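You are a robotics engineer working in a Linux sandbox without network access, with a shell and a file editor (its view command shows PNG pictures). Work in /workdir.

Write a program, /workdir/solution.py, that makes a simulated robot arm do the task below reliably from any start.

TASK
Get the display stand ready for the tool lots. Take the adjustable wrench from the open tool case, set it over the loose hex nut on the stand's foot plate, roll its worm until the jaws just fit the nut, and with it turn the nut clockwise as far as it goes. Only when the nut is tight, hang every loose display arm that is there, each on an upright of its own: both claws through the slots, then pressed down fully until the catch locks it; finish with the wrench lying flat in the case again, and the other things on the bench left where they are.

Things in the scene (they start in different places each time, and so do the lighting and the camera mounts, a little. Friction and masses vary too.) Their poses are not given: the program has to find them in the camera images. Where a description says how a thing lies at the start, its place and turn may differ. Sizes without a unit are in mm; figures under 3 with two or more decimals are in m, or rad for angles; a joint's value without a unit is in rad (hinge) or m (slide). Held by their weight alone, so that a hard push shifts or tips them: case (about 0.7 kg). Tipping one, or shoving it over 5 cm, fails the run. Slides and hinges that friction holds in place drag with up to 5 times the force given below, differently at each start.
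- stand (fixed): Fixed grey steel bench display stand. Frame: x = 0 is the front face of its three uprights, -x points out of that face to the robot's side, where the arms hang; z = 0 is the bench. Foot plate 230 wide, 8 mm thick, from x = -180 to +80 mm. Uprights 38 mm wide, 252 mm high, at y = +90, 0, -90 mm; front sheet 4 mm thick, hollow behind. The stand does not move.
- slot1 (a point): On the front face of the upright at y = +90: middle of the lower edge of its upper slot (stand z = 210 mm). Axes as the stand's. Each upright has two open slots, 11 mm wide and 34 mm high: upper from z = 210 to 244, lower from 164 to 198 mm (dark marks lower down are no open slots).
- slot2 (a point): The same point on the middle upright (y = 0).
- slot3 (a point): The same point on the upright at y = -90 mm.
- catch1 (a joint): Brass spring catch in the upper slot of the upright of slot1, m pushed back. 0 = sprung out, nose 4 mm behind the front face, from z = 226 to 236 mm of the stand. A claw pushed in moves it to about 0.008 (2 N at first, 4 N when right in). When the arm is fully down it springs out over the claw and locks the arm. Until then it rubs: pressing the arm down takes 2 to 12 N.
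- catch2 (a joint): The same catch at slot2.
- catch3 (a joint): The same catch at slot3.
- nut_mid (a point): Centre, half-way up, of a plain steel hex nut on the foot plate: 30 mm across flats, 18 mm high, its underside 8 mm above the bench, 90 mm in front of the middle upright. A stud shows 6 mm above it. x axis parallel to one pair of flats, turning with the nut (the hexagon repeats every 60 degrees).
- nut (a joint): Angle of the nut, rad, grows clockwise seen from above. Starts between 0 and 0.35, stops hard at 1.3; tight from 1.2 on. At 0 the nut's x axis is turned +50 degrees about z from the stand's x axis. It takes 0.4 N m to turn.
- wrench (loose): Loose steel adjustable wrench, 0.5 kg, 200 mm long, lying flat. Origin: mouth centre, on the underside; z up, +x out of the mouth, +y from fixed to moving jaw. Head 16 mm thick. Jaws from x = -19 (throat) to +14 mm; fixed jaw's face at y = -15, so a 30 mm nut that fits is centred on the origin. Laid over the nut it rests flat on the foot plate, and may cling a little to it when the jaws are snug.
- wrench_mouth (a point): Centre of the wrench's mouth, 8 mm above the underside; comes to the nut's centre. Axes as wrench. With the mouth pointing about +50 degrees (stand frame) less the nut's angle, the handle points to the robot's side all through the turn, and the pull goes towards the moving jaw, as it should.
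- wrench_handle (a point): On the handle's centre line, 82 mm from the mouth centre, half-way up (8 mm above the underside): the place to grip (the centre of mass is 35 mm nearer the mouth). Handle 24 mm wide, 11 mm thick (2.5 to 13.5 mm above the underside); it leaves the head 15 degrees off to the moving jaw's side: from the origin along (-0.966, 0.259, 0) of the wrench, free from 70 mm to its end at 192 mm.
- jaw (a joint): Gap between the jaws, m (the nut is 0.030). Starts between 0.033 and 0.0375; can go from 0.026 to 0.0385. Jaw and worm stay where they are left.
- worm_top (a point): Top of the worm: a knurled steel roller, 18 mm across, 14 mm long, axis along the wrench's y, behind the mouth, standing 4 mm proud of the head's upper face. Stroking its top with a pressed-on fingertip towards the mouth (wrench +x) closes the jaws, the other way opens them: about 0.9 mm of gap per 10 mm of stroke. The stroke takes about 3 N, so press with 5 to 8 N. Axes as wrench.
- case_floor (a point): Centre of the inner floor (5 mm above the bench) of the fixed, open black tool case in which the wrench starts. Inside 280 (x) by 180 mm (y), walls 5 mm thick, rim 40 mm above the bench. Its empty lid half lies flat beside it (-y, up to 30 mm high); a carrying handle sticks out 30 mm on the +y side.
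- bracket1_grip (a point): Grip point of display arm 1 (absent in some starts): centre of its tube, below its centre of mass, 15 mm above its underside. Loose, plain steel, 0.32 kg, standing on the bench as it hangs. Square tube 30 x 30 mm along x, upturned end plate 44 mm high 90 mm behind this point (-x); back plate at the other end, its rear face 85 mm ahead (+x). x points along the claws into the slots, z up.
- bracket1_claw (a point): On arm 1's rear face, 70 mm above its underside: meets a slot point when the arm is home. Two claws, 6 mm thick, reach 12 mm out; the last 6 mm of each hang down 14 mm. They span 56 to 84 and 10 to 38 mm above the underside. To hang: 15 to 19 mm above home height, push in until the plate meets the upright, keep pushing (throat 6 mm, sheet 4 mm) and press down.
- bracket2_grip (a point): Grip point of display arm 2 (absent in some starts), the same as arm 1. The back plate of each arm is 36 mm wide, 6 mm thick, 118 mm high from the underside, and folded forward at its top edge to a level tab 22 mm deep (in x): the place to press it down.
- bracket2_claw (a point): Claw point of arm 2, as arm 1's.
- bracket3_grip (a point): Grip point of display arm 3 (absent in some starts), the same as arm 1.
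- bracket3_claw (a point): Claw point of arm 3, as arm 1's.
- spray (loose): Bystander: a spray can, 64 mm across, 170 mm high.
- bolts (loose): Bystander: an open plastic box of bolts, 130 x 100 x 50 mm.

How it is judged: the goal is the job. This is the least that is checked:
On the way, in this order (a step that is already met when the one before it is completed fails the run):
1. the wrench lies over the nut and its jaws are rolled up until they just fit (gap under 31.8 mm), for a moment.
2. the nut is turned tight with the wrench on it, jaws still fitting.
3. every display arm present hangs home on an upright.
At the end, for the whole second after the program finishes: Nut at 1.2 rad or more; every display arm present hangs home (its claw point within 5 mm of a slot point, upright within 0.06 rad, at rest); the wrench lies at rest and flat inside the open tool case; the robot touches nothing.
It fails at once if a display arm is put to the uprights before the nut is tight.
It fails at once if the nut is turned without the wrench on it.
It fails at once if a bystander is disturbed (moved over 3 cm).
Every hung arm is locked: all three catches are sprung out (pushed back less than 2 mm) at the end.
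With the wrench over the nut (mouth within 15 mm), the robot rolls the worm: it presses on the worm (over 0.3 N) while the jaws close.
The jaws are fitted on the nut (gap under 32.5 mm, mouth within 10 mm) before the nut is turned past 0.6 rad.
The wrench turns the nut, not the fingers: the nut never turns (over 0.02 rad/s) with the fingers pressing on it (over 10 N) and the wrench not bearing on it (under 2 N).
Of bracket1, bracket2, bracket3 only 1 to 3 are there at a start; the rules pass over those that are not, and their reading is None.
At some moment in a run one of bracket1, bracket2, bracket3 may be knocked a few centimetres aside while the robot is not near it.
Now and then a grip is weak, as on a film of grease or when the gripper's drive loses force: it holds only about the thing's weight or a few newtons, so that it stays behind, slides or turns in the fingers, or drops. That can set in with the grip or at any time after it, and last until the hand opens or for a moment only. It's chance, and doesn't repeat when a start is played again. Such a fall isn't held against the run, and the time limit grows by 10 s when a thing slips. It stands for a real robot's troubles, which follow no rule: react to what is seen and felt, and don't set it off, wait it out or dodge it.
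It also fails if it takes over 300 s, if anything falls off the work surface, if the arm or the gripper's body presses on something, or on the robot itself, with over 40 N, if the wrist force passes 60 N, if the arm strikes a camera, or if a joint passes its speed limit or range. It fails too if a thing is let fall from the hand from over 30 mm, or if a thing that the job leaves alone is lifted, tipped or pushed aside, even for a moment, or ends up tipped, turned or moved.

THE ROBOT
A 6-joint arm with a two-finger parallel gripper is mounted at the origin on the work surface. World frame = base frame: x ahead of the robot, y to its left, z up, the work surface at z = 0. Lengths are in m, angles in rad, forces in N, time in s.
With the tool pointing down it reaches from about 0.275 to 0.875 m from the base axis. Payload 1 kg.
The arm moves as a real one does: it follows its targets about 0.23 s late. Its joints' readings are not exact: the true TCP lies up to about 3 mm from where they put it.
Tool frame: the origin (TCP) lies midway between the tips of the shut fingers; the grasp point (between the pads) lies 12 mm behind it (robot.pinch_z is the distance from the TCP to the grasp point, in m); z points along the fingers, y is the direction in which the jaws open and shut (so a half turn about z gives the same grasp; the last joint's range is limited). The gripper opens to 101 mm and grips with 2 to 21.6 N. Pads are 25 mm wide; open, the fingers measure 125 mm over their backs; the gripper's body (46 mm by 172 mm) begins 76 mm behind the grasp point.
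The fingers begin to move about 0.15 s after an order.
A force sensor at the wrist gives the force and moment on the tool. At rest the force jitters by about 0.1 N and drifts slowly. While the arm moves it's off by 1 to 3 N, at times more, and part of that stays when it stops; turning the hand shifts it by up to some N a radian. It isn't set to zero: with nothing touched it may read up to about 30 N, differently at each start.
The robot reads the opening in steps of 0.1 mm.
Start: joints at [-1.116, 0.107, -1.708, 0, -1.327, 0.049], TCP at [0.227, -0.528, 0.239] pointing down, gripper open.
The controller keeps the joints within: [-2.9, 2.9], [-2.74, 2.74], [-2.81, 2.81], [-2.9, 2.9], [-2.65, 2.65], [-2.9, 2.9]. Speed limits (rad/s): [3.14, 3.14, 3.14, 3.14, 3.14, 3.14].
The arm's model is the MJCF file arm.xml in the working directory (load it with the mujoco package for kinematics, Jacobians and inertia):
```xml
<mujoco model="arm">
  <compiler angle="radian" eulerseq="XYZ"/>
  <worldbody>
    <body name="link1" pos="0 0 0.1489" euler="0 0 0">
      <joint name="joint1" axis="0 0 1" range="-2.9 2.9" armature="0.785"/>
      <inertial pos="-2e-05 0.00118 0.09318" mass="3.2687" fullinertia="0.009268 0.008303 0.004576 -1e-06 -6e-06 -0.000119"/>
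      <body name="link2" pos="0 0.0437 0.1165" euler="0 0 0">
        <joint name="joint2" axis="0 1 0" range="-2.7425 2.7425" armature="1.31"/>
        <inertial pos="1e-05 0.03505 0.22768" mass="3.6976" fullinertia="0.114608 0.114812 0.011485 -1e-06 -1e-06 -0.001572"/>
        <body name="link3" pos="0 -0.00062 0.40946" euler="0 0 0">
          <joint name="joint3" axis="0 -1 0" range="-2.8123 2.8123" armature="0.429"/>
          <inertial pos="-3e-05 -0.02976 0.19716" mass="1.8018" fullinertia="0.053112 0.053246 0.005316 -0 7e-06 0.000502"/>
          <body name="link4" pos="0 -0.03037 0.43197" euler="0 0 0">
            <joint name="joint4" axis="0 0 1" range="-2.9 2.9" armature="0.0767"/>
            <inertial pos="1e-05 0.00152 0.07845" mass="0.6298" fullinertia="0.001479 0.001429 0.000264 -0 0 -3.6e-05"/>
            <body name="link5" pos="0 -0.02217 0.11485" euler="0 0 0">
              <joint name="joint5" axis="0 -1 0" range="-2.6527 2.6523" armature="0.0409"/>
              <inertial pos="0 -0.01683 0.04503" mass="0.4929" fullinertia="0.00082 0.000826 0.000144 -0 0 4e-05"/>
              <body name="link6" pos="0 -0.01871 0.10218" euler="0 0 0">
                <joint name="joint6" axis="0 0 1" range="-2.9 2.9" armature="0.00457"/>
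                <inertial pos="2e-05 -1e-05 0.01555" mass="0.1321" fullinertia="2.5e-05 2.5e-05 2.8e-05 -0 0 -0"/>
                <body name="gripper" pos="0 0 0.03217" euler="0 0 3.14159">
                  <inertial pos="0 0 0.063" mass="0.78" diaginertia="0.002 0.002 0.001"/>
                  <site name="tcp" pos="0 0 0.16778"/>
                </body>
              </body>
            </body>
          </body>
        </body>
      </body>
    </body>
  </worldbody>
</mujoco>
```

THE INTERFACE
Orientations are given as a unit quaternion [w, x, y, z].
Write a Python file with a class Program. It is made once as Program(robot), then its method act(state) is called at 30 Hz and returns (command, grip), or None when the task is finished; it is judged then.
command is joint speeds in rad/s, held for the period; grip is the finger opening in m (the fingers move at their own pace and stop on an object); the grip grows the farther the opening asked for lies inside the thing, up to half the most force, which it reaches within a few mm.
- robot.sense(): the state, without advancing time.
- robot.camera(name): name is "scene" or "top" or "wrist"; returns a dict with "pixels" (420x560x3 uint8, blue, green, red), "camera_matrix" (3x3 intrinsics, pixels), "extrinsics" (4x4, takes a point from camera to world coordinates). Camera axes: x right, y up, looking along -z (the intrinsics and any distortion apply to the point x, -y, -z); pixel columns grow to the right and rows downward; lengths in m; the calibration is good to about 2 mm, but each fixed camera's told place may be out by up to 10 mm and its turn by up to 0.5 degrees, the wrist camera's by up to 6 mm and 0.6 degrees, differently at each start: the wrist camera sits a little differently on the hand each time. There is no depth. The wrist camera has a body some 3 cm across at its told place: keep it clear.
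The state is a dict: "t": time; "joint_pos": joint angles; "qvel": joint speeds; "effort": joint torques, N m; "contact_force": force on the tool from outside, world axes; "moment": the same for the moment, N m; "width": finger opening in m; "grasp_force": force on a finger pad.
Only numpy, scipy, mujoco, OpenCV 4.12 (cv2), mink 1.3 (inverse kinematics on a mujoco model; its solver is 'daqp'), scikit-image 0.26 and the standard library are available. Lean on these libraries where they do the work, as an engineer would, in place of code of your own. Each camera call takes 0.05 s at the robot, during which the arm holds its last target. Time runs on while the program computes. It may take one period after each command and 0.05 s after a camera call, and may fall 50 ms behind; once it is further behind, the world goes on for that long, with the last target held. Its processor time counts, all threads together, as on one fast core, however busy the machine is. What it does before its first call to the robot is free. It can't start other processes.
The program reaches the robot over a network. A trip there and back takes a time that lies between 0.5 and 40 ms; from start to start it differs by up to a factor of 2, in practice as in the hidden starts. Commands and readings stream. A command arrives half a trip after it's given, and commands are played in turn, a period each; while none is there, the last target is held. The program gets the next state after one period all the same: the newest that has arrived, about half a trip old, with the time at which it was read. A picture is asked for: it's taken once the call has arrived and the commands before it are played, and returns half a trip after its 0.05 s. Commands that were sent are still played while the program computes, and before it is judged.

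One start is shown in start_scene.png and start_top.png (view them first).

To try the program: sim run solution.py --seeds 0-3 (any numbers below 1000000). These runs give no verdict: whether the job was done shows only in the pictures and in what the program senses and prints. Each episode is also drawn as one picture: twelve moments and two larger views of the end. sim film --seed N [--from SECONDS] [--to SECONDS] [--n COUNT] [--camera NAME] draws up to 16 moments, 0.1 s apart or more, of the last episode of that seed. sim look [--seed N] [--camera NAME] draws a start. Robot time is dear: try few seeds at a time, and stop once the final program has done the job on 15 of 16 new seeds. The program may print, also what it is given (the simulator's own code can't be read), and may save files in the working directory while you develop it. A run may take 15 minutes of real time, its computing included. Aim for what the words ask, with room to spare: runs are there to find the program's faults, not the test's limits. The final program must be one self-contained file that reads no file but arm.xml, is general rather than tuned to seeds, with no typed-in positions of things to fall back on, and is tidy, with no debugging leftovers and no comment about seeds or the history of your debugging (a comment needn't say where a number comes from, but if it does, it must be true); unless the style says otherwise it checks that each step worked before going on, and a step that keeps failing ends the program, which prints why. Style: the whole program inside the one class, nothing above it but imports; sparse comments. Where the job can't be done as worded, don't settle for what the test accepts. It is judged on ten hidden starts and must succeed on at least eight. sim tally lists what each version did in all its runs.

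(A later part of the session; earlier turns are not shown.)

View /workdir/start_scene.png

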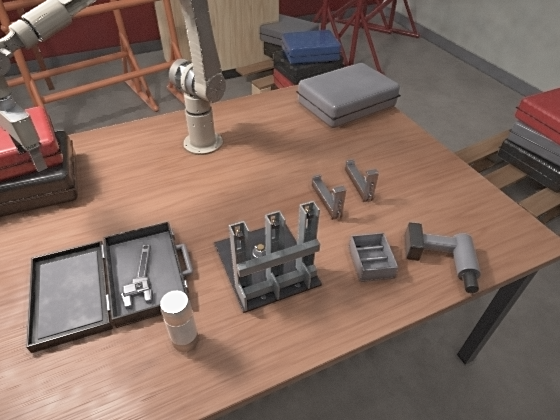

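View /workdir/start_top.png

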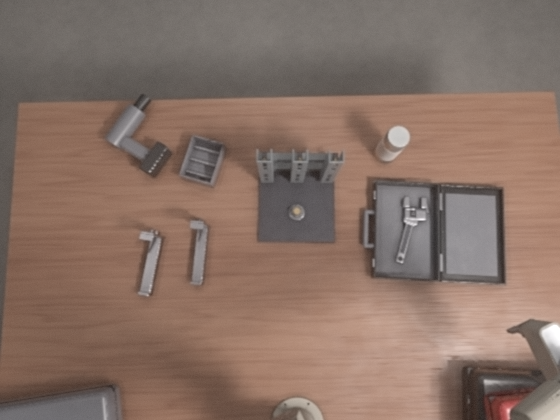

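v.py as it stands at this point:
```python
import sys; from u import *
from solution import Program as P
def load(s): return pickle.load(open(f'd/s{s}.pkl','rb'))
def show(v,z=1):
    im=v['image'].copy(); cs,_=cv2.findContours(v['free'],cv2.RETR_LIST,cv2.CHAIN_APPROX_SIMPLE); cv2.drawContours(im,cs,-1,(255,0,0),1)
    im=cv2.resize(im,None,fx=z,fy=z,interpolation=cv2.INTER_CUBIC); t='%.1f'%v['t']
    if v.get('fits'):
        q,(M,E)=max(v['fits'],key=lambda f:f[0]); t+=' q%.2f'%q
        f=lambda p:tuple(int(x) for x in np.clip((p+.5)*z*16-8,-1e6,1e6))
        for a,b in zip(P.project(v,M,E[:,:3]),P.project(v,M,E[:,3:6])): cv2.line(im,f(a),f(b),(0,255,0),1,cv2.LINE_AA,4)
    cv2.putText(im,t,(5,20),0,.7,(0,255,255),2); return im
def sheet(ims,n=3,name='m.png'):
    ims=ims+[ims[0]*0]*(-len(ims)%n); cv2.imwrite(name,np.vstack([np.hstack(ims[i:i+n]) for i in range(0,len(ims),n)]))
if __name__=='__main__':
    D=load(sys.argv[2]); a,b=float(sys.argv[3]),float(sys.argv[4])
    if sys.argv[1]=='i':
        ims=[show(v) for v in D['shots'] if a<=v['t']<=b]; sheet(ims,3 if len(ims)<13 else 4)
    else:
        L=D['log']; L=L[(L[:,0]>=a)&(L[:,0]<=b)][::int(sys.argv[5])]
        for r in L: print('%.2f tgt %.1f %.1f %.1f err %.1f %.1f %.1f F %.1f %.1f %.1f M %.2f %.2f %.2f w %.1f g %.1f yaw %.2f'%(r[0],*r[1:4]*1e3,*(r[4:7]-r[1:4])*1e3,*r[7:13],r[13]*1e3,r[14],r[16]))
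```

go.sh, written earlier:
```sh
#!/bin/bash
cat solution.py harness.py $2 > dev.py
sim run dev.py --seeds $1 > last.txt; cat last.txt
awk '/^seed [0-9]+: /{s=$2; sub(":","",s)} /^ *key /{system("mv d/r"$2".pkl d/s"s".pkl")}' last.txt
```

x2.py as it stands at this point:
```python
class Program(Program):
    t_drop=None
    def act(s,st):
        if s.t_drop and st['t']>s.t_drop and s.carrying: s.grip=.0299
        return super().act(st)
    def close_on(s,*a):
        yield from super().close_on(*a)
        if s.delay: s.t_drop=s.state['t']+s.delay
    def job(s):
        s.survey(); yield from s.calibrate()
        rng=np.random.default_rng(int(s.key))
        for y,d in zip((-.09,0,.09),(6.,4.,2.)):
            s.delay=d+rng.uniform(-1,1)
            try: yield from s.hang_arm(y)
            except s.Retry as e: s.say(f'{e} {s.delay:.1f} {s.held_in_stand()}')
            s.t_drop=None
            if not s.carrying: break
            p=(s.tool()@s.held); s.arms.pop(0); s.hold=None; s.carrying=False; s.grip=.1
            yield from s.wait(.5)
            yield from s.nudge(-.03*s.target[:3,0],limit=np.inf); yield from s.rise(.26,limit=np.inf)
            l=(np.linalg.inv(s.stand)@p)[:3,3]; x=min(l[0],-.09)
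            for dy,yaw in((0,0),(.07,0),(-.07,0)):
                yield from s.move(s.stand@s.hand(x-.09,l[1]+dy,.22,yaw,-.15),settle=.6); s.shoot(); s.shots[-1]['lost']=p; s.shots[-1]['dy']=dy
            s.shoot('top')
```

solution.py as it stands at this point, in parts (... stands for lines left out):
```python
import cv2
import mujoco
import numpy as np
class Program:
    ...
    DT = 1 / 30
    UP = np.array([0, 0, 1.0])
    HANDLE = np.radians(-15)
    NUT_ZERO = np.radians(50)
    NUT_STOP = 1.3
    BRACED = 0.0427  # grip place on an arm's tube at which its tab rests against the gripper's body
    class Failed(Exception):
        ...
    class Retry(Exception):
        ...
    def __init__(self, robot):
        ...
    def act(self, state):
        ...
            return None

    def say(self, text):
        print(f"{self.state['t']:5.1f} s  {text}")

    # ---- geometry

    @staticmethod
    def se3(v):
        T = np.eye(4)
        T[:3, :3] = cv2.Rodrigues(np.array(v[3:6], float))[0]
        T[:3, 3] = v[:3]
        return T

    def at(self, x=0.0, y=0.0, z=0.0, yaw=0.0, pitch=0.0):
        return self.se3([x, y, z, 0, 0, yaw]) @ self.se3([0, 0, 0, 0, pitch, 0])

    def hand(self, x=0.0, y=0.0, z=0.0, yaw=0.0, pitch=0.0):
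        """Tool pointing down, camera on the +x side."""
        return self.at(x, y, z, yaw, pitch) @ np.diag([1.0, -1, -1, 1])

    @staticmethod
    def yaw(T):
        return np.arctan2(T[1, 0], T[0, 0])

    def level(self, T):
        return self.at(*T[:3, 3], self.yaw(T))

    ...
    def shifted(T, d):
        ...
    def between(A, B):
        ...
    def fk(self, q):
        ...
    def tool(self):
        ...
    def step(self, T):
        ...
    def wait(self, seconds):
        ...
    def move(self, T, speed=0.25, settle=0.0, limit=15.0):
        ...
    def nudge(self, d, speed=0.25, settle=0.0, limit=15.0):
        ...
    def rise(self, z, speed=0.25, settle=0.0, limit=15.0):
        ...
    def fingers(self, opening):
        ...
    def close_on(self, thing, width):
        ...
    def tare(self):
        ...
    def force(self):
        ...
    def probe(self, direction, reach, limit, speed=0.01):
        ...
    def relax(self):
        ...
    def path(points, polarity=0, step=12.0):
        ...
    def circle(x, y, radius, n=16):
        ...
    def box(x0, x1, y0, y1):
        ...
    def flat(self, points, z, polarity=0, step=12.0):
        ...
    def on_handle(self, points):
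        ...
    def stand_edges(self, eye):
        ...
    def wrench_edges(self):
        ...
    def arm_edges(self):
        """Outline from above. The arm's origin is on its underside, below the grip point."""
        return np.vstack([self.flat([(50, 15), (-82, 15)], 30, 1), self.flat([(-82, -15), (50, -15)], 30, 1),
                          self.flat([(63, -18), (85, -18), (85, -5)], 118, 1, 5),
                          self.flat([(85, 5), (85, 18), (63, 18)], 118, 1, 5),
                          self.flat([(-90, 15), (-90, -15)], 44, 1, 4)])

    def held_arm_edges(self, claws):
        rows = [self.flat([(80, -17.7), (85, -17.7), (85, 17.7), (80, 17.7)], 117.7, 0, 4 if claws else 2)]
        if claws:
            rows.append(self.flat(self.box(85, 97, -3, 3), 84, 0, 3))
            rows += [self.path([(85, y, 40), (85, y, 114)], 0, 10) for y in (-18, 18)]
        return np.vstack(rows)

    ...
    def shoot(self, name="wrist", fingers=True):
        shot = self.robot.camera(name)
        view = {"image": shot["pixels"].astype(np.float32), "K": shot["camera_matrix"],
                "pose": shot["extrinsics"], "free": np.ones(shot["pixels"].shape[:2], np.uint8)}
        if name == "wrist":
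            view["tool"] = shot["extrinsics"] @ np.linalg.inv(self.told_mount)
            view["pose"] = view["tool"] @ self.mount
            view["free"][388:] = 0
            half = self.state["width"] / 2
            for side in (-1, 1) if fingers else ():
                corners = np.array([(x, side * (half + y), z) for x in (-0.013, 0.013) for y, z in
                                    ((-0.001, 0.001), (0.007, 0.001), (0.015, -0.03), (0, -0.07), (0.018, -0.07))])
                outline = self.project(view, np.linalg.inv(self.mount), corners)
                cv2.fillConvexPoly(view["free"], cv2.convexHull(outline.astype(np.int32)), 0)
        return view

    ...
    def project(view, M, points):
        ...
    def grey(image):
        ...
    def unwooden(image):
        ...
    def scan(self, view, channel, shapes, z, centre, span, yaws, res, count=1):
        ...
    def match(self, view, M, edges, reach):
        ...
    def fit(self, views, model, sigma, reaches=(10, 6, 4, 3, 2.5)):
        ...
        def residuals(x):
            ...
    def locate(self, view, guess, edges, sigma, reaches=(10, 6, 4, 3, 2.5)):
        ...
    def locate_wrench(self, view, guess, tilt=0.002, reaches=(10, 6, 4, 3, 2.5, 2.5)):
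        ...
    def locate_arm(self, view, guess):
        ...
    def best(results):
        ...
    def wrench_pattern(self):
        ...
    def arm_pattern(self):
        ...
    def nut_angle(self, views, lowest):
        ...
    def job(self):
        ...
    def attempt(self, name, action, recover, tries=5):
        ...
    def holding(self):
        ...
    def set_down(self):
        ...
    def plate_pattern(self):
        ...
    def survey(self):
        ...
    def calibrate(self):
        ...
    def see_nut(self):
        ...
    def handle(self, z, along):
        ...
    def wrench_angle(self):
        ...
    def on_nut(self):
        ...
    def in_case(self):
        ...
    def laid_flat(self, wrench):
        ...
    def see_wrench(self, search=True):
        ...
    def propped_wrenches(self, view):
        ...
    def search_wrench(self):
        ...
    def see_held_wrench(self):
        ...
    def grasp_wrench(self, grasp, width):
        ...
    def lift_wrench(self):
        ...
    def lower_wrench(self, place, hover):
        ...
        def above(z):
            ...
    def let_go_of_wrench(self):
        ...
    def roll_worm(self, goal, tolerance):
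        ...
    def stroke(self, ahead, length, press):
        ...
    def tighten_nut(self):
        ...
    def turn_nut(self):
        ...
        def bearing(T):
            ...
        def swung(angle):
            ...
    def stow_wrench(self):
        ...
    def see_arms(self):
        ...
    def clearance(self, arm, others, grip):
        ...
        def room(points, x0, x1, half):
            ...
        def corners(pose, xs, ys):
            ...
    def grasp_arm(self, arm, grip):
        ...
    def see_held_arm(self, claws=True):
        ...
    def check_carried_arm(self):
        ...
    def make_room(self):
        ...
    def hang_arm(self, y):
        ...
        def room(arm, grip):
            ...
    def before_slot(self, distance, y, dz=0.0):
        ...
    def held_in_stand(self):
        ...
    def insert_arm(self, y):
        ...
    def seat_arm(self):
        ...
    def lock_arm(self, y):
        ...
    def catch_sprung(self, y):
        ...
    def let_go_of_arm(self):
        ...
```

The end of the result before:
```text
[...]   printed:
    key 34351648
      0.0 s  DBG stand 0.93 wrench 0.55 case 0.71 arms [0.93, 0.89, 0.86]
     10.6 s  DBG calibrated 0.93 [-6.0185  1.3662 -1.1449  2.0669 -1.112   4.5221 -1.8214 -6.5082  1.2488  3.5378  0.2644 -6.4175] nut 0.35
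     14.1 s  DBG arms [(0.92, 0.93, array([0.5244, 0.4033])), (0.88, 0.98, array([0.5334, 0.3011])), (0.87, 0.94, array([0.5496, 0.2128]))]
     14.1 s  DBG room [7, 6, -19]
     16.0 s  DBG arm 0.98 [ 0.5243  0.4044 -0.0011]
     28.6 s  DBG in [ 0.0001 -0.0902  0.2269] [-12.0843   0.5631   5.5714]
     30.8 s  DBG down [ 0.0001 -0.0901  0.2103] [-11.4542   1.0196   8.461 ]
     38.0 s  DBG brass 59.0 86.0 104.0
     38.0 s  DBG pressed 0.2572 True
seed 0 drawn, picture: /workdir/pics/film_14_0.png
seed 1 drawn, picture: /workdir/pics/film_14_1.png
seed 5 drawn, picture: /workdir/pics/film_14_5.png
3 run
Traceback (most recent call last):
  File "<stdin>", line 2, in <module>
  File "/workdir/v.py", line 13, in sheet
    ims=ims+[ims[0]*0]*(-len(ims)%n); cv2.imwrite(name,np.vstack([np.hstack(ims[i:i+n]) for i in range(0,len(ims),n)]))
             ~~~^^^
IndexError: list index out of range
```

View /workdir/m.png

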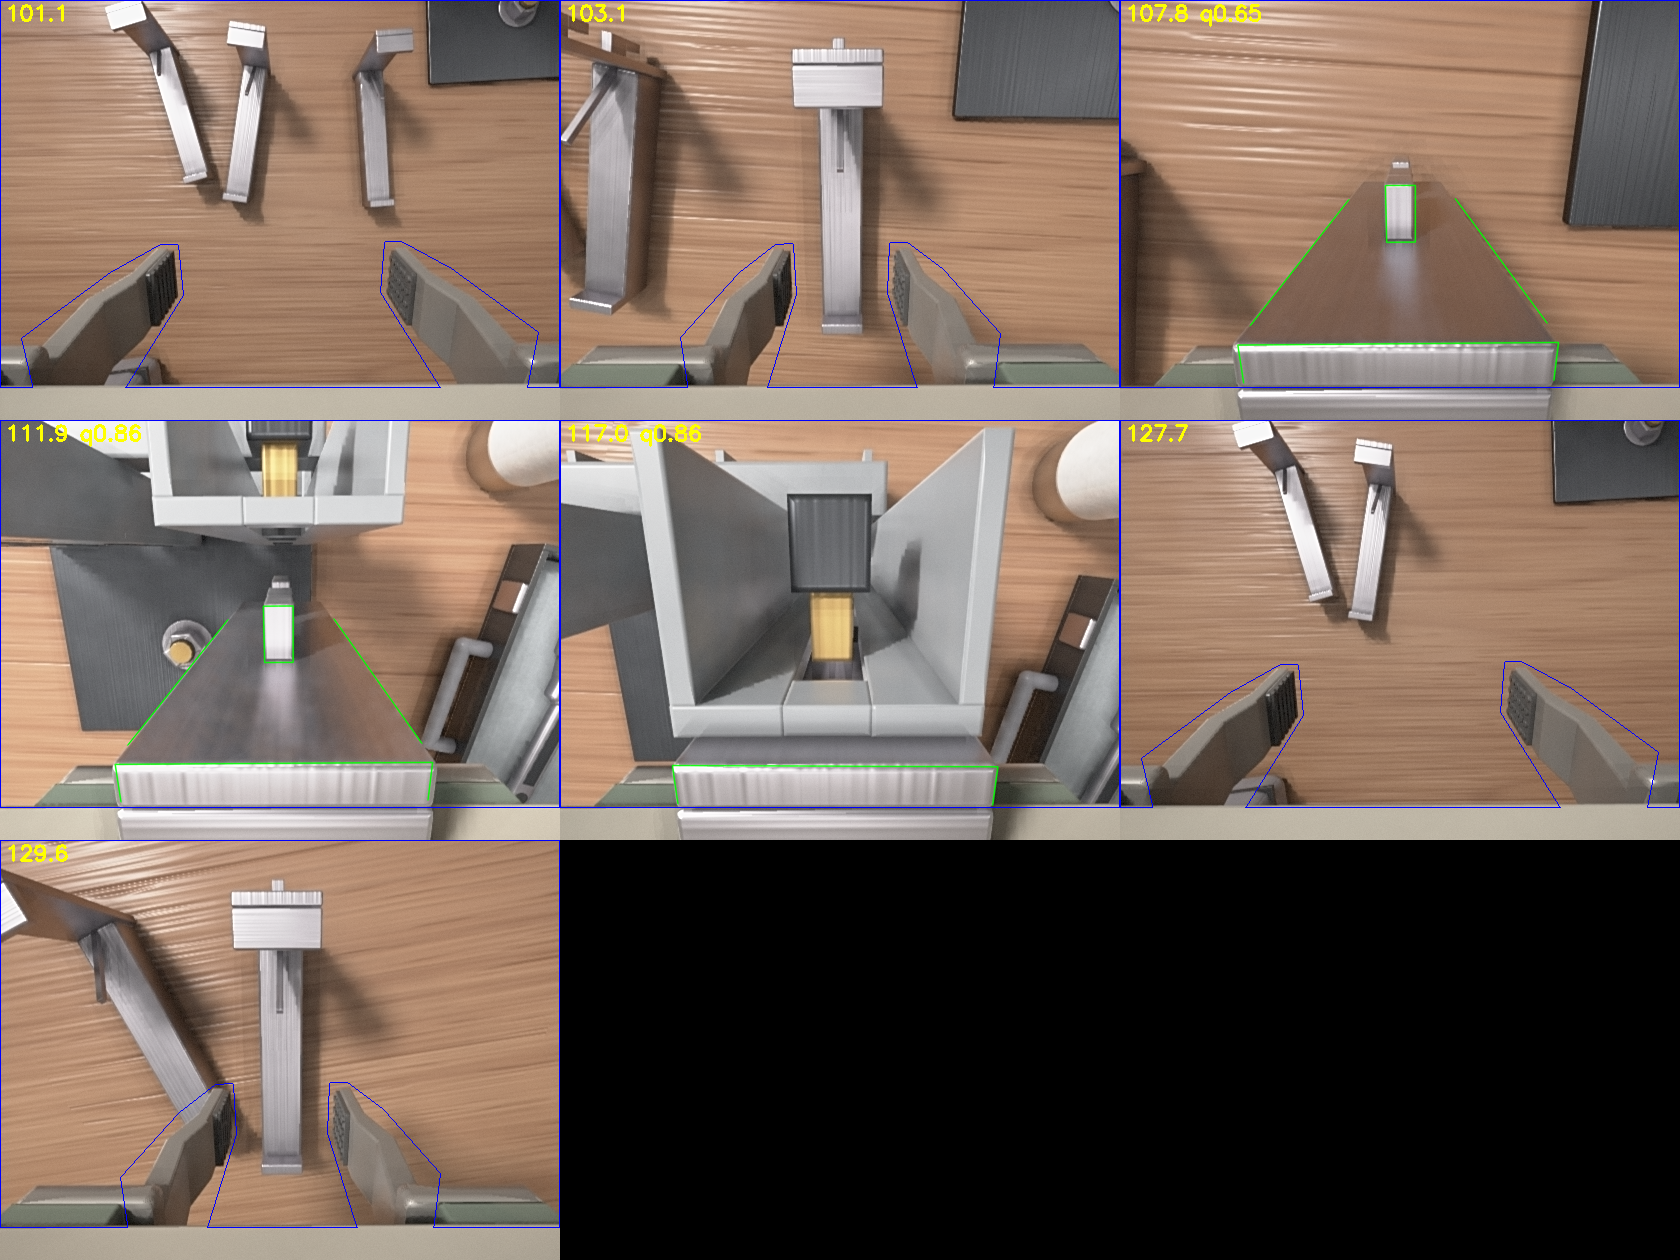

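```bash
cd /workdir; python v.py l 0 24 29 15; sed -i 's/s.grip=.0299/s.grip=.0305 if st["t"]<s.t_drop+.5 else 0/' x2.py; ./go.sh 0,1,5 x2.py | grep -v "DBG held"; python - <<'E'
from v import *
sheet([show(v) for s in (0,1,5) for v in load(s)['shots'] if v.get('dy')==0])
E
for s in 0 1 5; do cp d/s$s.pkl d/sdrop$s.pkl; done
```

View /workdir/m.png

```text
24.02 tgt 599.9 101.1 158.6 err -12.3 41.7 1.3 F -0.3 0.6 -3.3 M 0.18 -0.16 0.02 w 30.0 g 10.8 yaw -0.12
24.52 tgt 604.0 86.7 158.5 err -1.2 4.3 -0.1 F -0.1 -0.3 -2.6 M 0.21 -0.15 0.02 w 30.0 g 10.8 yaw -0.12
25.02 tgt 600.2 24.5 158.5 err 3.6 47.2 0.4 F -0.1 0.3 -3.0 M 0.27 -0.16 0.01 w 30.0 g 10.8 yaw -0.12
25.52 tgt 592.0 -107.8 158.4 err 5.5 72.6 0.4 F 0.9 -0.8 -4.1 M 0.22 -0.14 0.03 w 30.0 g 10.8 yaw -0.12
26.02 tgt 588.5 -162.5 158.4 err 0.6 18.6 -0.2 F -0.4 -0.7 -2.7 M 0.17 -0.14 0.03 w 30.0 g 10.8 yaw -0.12
26.52 tgt 588.6 -162.7 158.4 err 0.1 1.0 -0.0 F -0.2 0.4 -2.9 M 0.22 -0.15 0.03 w 30.0 g 10.8 yaw -0.12
27.10 tgt 598.3 -163.9 158.6 err -2.4 -0.1 -0.2 F 0.9 0.2 -3.1 M 0.22 -0.17 0.02 w 30.0 g 4.2 yaw -0.12
27.60 tgt 599.2 -164.0 158.6 err -1.1 -0.1 0.0 F -0.1 -0.1 -0.0 M 0.23 -0.15 0.02 w 30.0 g 4.1 yaw -0.12
28.10 tgt 606.2 -164.8 158.6 err -3.8 0.5 -0.1 F 0.1 -0.1 0.1 M 0.23 -0.15 0.02 w 30.0 g 4.1 yaw -0.12
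28.60 tgt 613.1 -165.6 158.6 err -5.0 0.6 -0.1 F -2.1 0.5 0.6 M 0.27 0.06 0.03 w 30.0 g 4.1 yaw -0.12
seed 0: ran (70.31 s, 0.98 s of it while the program computed)
  peaks (forces smoothed over 0.04 s; joint_speed as a share of its limit): {'wrist_N': 3.99, 'joint_speed': 0.69}
  printed:
    key 237774116
      0.0 s  DBG stand 0.94 wrench 0.52 case 0.62 arms [0.93, 0.93, 0.9]
     10.3 s  DBG calibrated 0.94 [  1.8202  -3.9413  -1.2395   0.4007  -1.0039 -18.1995  -3.0391   1.2858  -0.7688   6.6529  -7.7114 -13.8436] nut 0.02
     14.2 s  DBG arms [(0.9, 0.95, array([0.4967, 0.186 ])), (0.9, 0.95, array([0.4631, 0.4116])), (0.87, 1.0, array([0.5315, 0.29  ]))]
     14.2 s  DBG room [62, 34, -11]
     16.2 s  DBG arm 1.00 [ 0.4632  0.4126 -0.0012]
     27.4 s  the grip has slipped 6.6 [-0.0162 -0.0905  0.2271]
     36.0 s  DBG arms [(0.91, 0.98, array([0.4969, 0.1863])), (0.89, 0.97, array([0.5316, 0.2901]))]
     36.0 s  DBG room [34, -12]
     37.9 s  DBG arm 1.00 [ 0.4969  0.1872 -0.0012]
     46.8 s  the grip has slipped 4.2 [-0.0179 -0.      0.2268]
     55.2 s  DBG arms [(0.87, 0.93, array([0.5319, 0.2903]))]
     55.2 s  DBG room [163]
     57.3 s  DBG arm 0.98 [ 0.5317  0.2916 -0.0012]
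     63.5 s  the grip has slipped 1.6 [-0.0913  0.3583  0.2221]
seed 1: ran (69.58 s, 1.03 s of it while the program computed)
  peaks (forces smoothed over 0.04 s; joint_speed as a share of its limit): {'wrist_N': 4.58, 'joint_speed': 0.69}
  printed:
    key 63007450
      0.0 s  DBG stand 0.94 wrench 0.57 case 0.70 arms [0.94, 0.93, 0.93]
     10.6 s  DBG calibrated 0.93 [  0.172   -6.8853  -1.1619  -0.9412  -1.0748 -10.9013   3.3115   0.0397  -0.2977   6.9795  -4.1442  -9.6608] nut 0.27
     14.3 s  DBG arms [(0.93, 0.95, array([0.4579, 0.401 ])), (0.93, 1.0, array([0.5041, 0.304 ])), (0.91, 1.0, array([0.5311, 0.1837]))]
     14.3 s  DBG room [35, 21, -4]
     16.2 s  DBG arm 0.91 [ 0.458   0.4023 -0.0012]
     27.4 s  the grip has slipped 6.5 [-0.0155 -0.0901  0.2275]
     35.9 s  DBG arms [(0.93, 0.93, array([0.5041, 0.3042])), (0.91, 1.0, array([0.5308, 0.1841]))]
     35.9 s  DBG room [27, 21]
     37.8 s  DBG arm 0.89 [ 0.504   0.3054 -0.0012]
     45.8 s  the grip has slipped 3.4 [-0.0306  0.059   0.2279]
     53.5 s  DBG arms [(0.91, 0.95, array([0.5168, 0.15  ]))]
     53.5 s  DBG room [28]
     55.6 s  DBG arm 0.93 [ 0.5169  0.1508 -0.0012]
     62.7 s  the grip has slipped 2.5 [-0.0288  0.1027  0.2267]
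seed 5: ran (68.88 s, 0.83 s of it while the program computed)
  peaks (forces smoothed over 0.04 s; joint_speed as a share of its limit): {'wrist_N': 4.28, 'joint_speed': 0.69}
  printed:
    key 34351648
      0.0 s  DBG stand 0.93 wrench 0.55 case 0.71 arms [0.93, 0.89, 0.86]
     10.6 s  DBG calibrated 0.93 [-6.0456  1.3661 -1.0842  2.0467 -1.2681  4.6126 -1.8089 -6.5525  1.2659  3.5671  0.3225 -6.4081] nut 0.35
     13.9 s  DBG arms [(0.92, 0.93, array([0.5243, 0.4034])), (0.88, 1.0, array([0.5333, 0.3012])), (0.87, 0.94, array([0.5495, 0.2128]))]
     13.9 s  DBG room [7, 6, -19]
     15.9 s  DBG arm 0.95 [ 0.5242  0.4044 -0.0011]
     27.3 s  the grip has slipped 6.7 [-0.0095 -0.0902  0.2273]
     35.6 s  DBG arms [(0.88, 0.95, array([0.5334, 0.301 ])), (0.88, 1.0, array([0.5498, 0.2129]))]
     35.6 s  DBG room [17, -20]
     37.5 s  DBG arm 0.98 [ 0.5331  0.3023 -0.0011]
     45.8 s  the arm has moved in the fingers 4.0 [-0.0253  0.0015  0.2295]
     53.6 s  DBG arms [(0.88, 1.0, array([0.5501, 0.213 ]))]
     53.6 s  DBG room [46]
     55.8 s  DBG arm 1.00 [ 0.5501  0.2142 -0.0011]
     62.0 s  the grip has slipped 1.5 [-0.047   0.2017  0.2257]
seed 0 drawn, picture: /workdir/pics/film_17_0.png
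seed 1 drawn, picture: /workdir/pics/film_17_1.png
seed 5 drawn, picture: /workdir/pics/film_17_5.png
3 run
```

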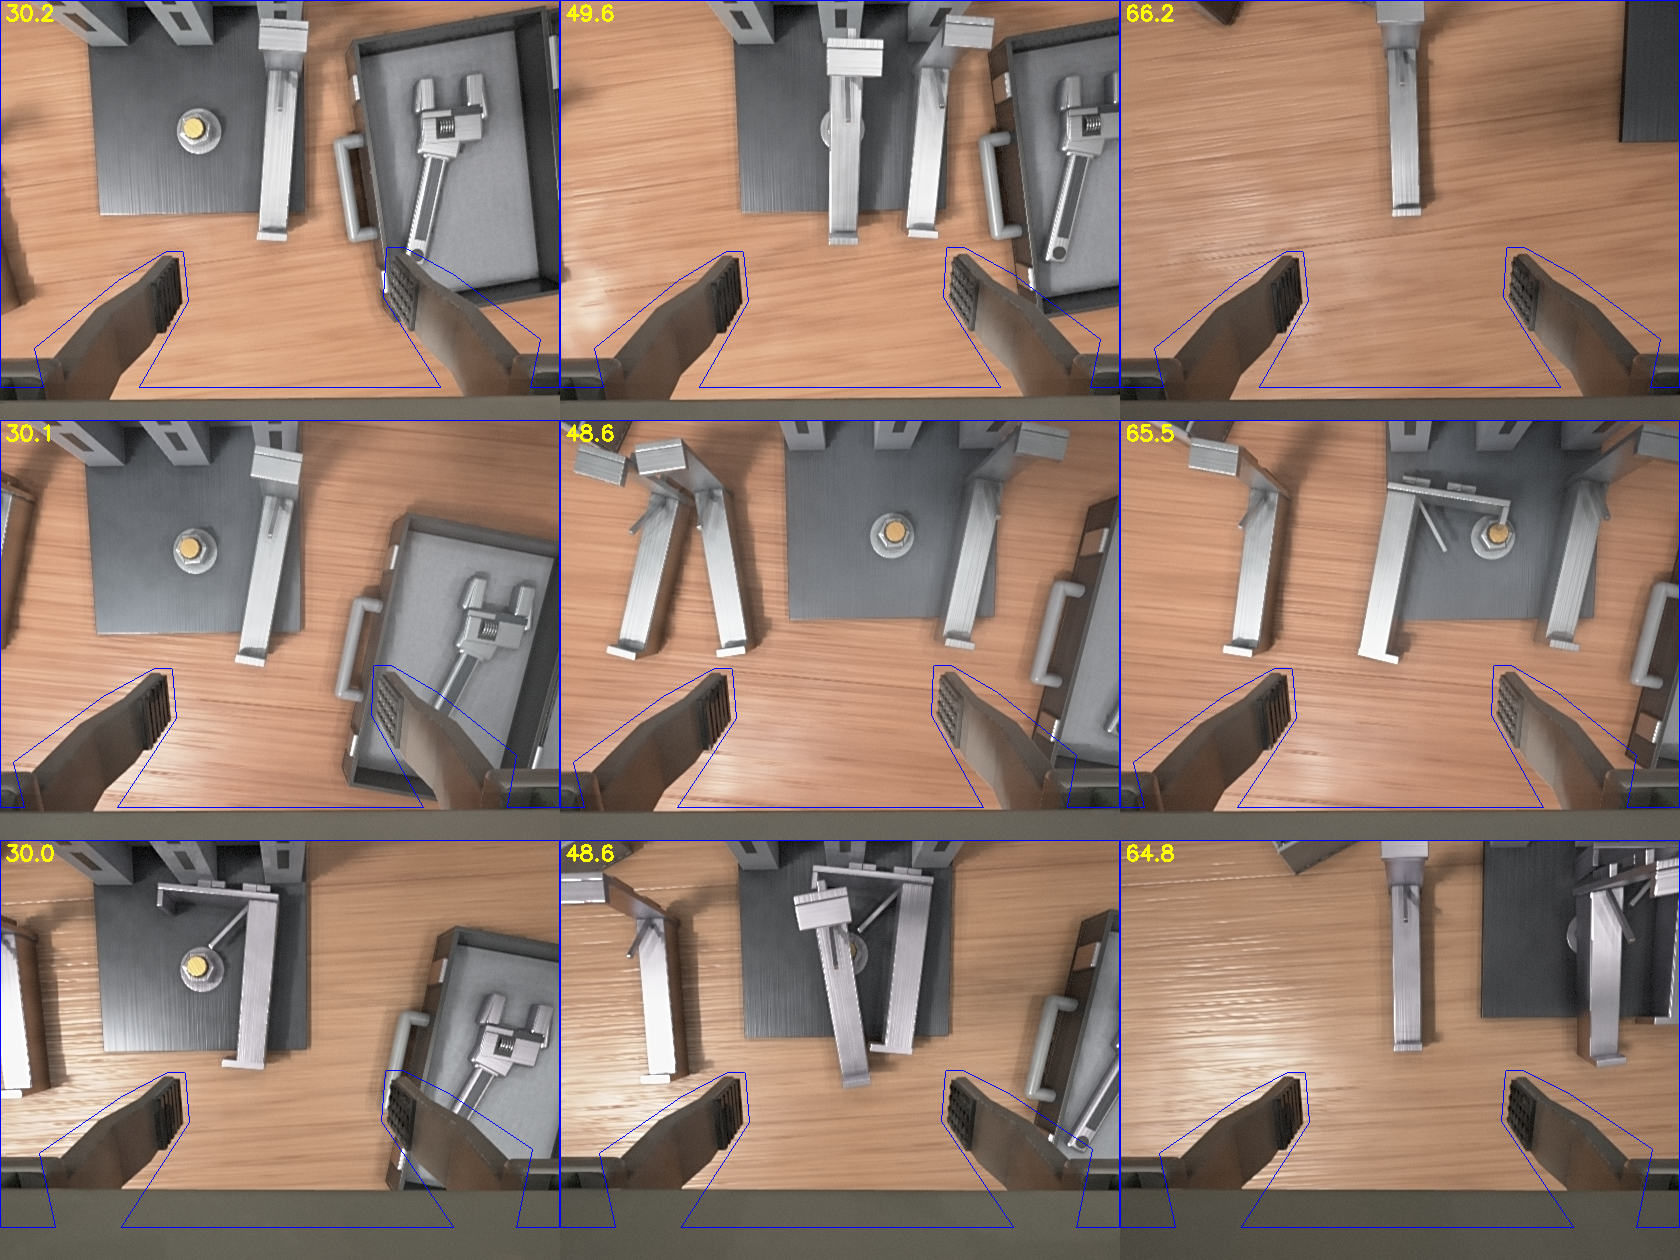

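```bash
cd /workdir; python - <<'E'
s=open('solution.py').read()
def rep(a,b):
    global s
    assert a in s,a
    s=s.replace(a,b)
rep('''            view["free"][388:] = 0
''','''            body = self.project(view, np.linalg.inv(self.mount), np.array([0.021, 0, -0.098]))
            view["free"][int(body[1]) - 5:] = not fingers
''')
rep('''    def held_arm_edges''','''    def fallen_arm_edges(self, side):
        """Outlines of the faces that point up when the arm stands (side 0) or lies with its +y or -y side up."""
        if not side:
            return np.vstack([self.flat([(50, 15), (-82, 15)], 30), self.flat([(-82, -15), (50, -15)], 30),
                              self.flat(self.box(63, 85, -18, 18), 118, 0, 7),
                              self.flat([(-85, 15), (-90, 15), (-90, -15), (-85, -15)], 44, 0, 5)])
        tube = [(79, 0), (-90, 0), (-90, 44)], [(-84, 30), (65, 30)]
        plate = [(79, 0), (85, 0), (85, 118), (63, 118)], [(79, 35), (79, 108)]
        return np.vstack([self.path([(x, side * y, z) for x, z in line], 0, 9)
                          for y, lines in ((15, tube), (18, plate)) for line in lines])

    def held_arm_edges''')
rep('''    def scan(''','''    def steel(self, image):
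        return self.grey(image) * self.unwooden(image) / 100

    def scan(''')
rep('''    @staticmethod
    def best(''','''    def locate_fallen_arm(self, views, near, others):
        """Returns (score, pose) for an arm in any resting pose, trying each bright bar that could be its tube."""
        bars = self.scan(views[0], self.steel, [(self.box(-100, 100, -28, 28), 0), (self.box(-88, 88, -15, 15), 1)],
                         0.04, near, (0.14, 0.14), np.arange(-np.pi / 2, np.pi / 2, 0.07), 0.004, 4)
        bars = [bar for _, bar in bars if all(np.linalg.norm((bar - o)[:2, 3]) > 0.035 for o in others)][:2]
        cameras = [np.linalg.inv(view["pose"]) for view in views]
        axis = self.at(z=-0.015)

        def refine(tube, side, reaches):
            edges = self.fallen_arm_edges(side)
            x, _ = self.fit(views, lambda x: [(c @ tube @ self.se3(x) @ axis, edges) for c in cameras],
                            [0.01, 0.008, 0.008, 0.06, 0.06, 0.06], reaches)
            tube = tube @ self.se3(x)
            matches = [self.match(v, c @ tube @ axis, edges, 2) for v, c in zip(views, cameras)]
            return sum((m[2] ** 2).sum() for m in matches) / sum(0.3 * len(edges) + 0.7 * m[3].sum() for m in matches), tube, side

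        rough = [refine(self.shifted(bar, z * self.UP) @ self.at(yaw=turn) @ self.se3([x, 0, 0, side * np.pi / 2, 0, 0]),
                        side, (12, 8, 5))
                 for bar in bars for turn in (0, np.pi) for side in (0, 1, -1)
                 for x in (-0.015, 0, 0.015) for z in (0.02, 0.042)]
        rough.sort(key=lambda result: -result[0])
        score, tube, _ = self.best([(0, self.stand, 0)] + [refine(*r[1:], (8, 6, 4, 3, 2.5)) for r in rough[:5]])
        self.say(f"DBG fallen {[(round(float(r[0]), 2), r[2]) for r in rough[:12]]} -> {score:.2f}")
        return score, tube @ axis

    @staticmethod
    def best(''')
open('solution.py','w').write(s)
E
cat > t7.py <<'E'
from v import *
import time
ims=[]
for sd in (0,1,5):
    D=load(f'drop{sd}'); p=P.__new__(P); p.stand=D['stand']; p.state={'t':0}
    V=[v for v in D['shots'] if 'dy' in v]; others=[]
    for i in (0,3,6):
        W=V[i:i+3]
        for v in W:
            v['image']=v['image'].astype(np.float32)
            b=P.project(v,np.linalg.inv(D['mount']),np.array([.021,0,-.098])); v['free'][int(b[1])-5:]=0
        if sd==1 and i==3: others.append(p.at(.5311,.1837))
        t=time.time(); sc,A=p.locate_fallen_arm(W,W[0]['lost'][:2,3],others); print(round(time.time()-t,1),A[:3,3],A[2,:3]); others.append(A)
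        side=int(np.round(A[2,1])); v=dict(W[0],image=W[0]['image'].astype(np.uint8),fits=[(sc,(np.linalg.inv(W[0]['pose'])@A,p.fallen_arm_edges(side)))]); ims.append(show(v))
sheet(ims)
E
python t7.py
```

View /workdir/m.png

```text
  0.0 s  DBG fallen [(1.0, 0), (0.86, 0), (0.8, 0), (0.8, 0), (0.75, 1), (0.72, -1), (0.71, 1), (0.7, 1), (0.7, 0), (0.69, 1), (0.68, 0), (0.68, -1)] -> 0.98
1.5 [ 0.5434 -0.1526  0.0065] [-0.0126 -0.0021  0.9999]
  0.0 s  DBG fallen [(0.82, 0), (0.81, 0), (0.74, -1), (0.72, 0), (0.7, -1), (0.69, 1), (0.68, -1), (0.68, -1), (0.68, 1), (0.67, 1), (0.65, 1), (0.64, 1)] -> 0.83
2.0 [ 0.5686 -0.0723  0.0269] [ 0.1614 -0.0136  0.9868]
  0.0 s  DBG fallen [(0.94, 0), (0.94, 0), (0.79, 0), (0.75, 0), (0.7, 1), (0.67, 0), (0.66, -1), (0.66, -1), (0.66, 0), (0.65, -1), (0.64, 1), (0.64, 0)] -> 0.92
1.8 [ 0.5443  0.288  -0.0014] [-0.0094 -0.0179  0.9998]
  0.0 s  DBG fallen [(1.0, 0), (0.94, 0), (0.84, 0), (0.75, 1), (0.74, 1), (0.73, 0), (0.71, 1), (0.7, -1), (0.7, -1), (0.7, 1), (0.69, 0), (0.69, -1)] -> 0.99
1.5 [ 0.5496 -0.1049  0.0066] [-0.0082 -0.0136  0.9999]
  0.0 s  DBG fallen [(0.96, 0), (0.72, 1), (0.72, -1), (0.71, 0), (0.71, 0), (0.7, 1), (0.68, 1), (0.67, 1), (0.67, 0), (0.66, -1), (0.66, -1), (0.65, -1)] -> 0.96
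1.5 [ 0.5162  0.1503 -0.0023] [-0.0177 -0.0166  0.9997]
  0.0 s  DBG fallen [(1.0, 1), (0.96, 0), (0.96, 0), (0.83, 1), (0.82, 1), (0.82, 1), (0.79, 1), (0.79, -1), (0.75, -1), (0.74, -1), (0.73, -1), (0.73, -1)] -> 0.97
1.6 [0.5214 0.0958 0.019 ] [0.064  0.9673 0.2456]
  0.0 s  DBG fallen [(1.0, -1), (1.0, -1), (0.86, -1), (0.82, 1), (0.82, -1), (0.81, -1), (0.8, 1), (0.79, 1), (0.77, 1), (0.74, 1), (0.73, 0), (0.72, 1)] -> 1.00
1.5 [ 0.562  -0.0624  0.0231] [ 0.04   -0.9991 -0.0113]
  0.0 s  DBG fallen [(0.79, 0), (0.75, 0), (0.75, 0), (0.72, 1), (0.71, 1), (0.67, 1), (0.65, 0), (0.64, 1), (0.64, 0), (0.63, -1), (0.63, -1), (0.63, 1)] -> 0.77
1.7 [0.547  0.0192 0.0187] [ 0.1135 -0.0515  0.9922]
  0.0 s  DBG fallen [(0.93, 0), (0.93, 0), (0.89, 0), (0.74, 0), (0.7, 0), (0.7, 0), (0.7, 0), (0.68, 1), (0.68, 1), (0.67, 0), (0.67, -1), (0.65, -1)] -> 0.88
1.5 [ 0.5591  0.2125 -0.0043] [-0.0422 -0.0018  0.9991]
```

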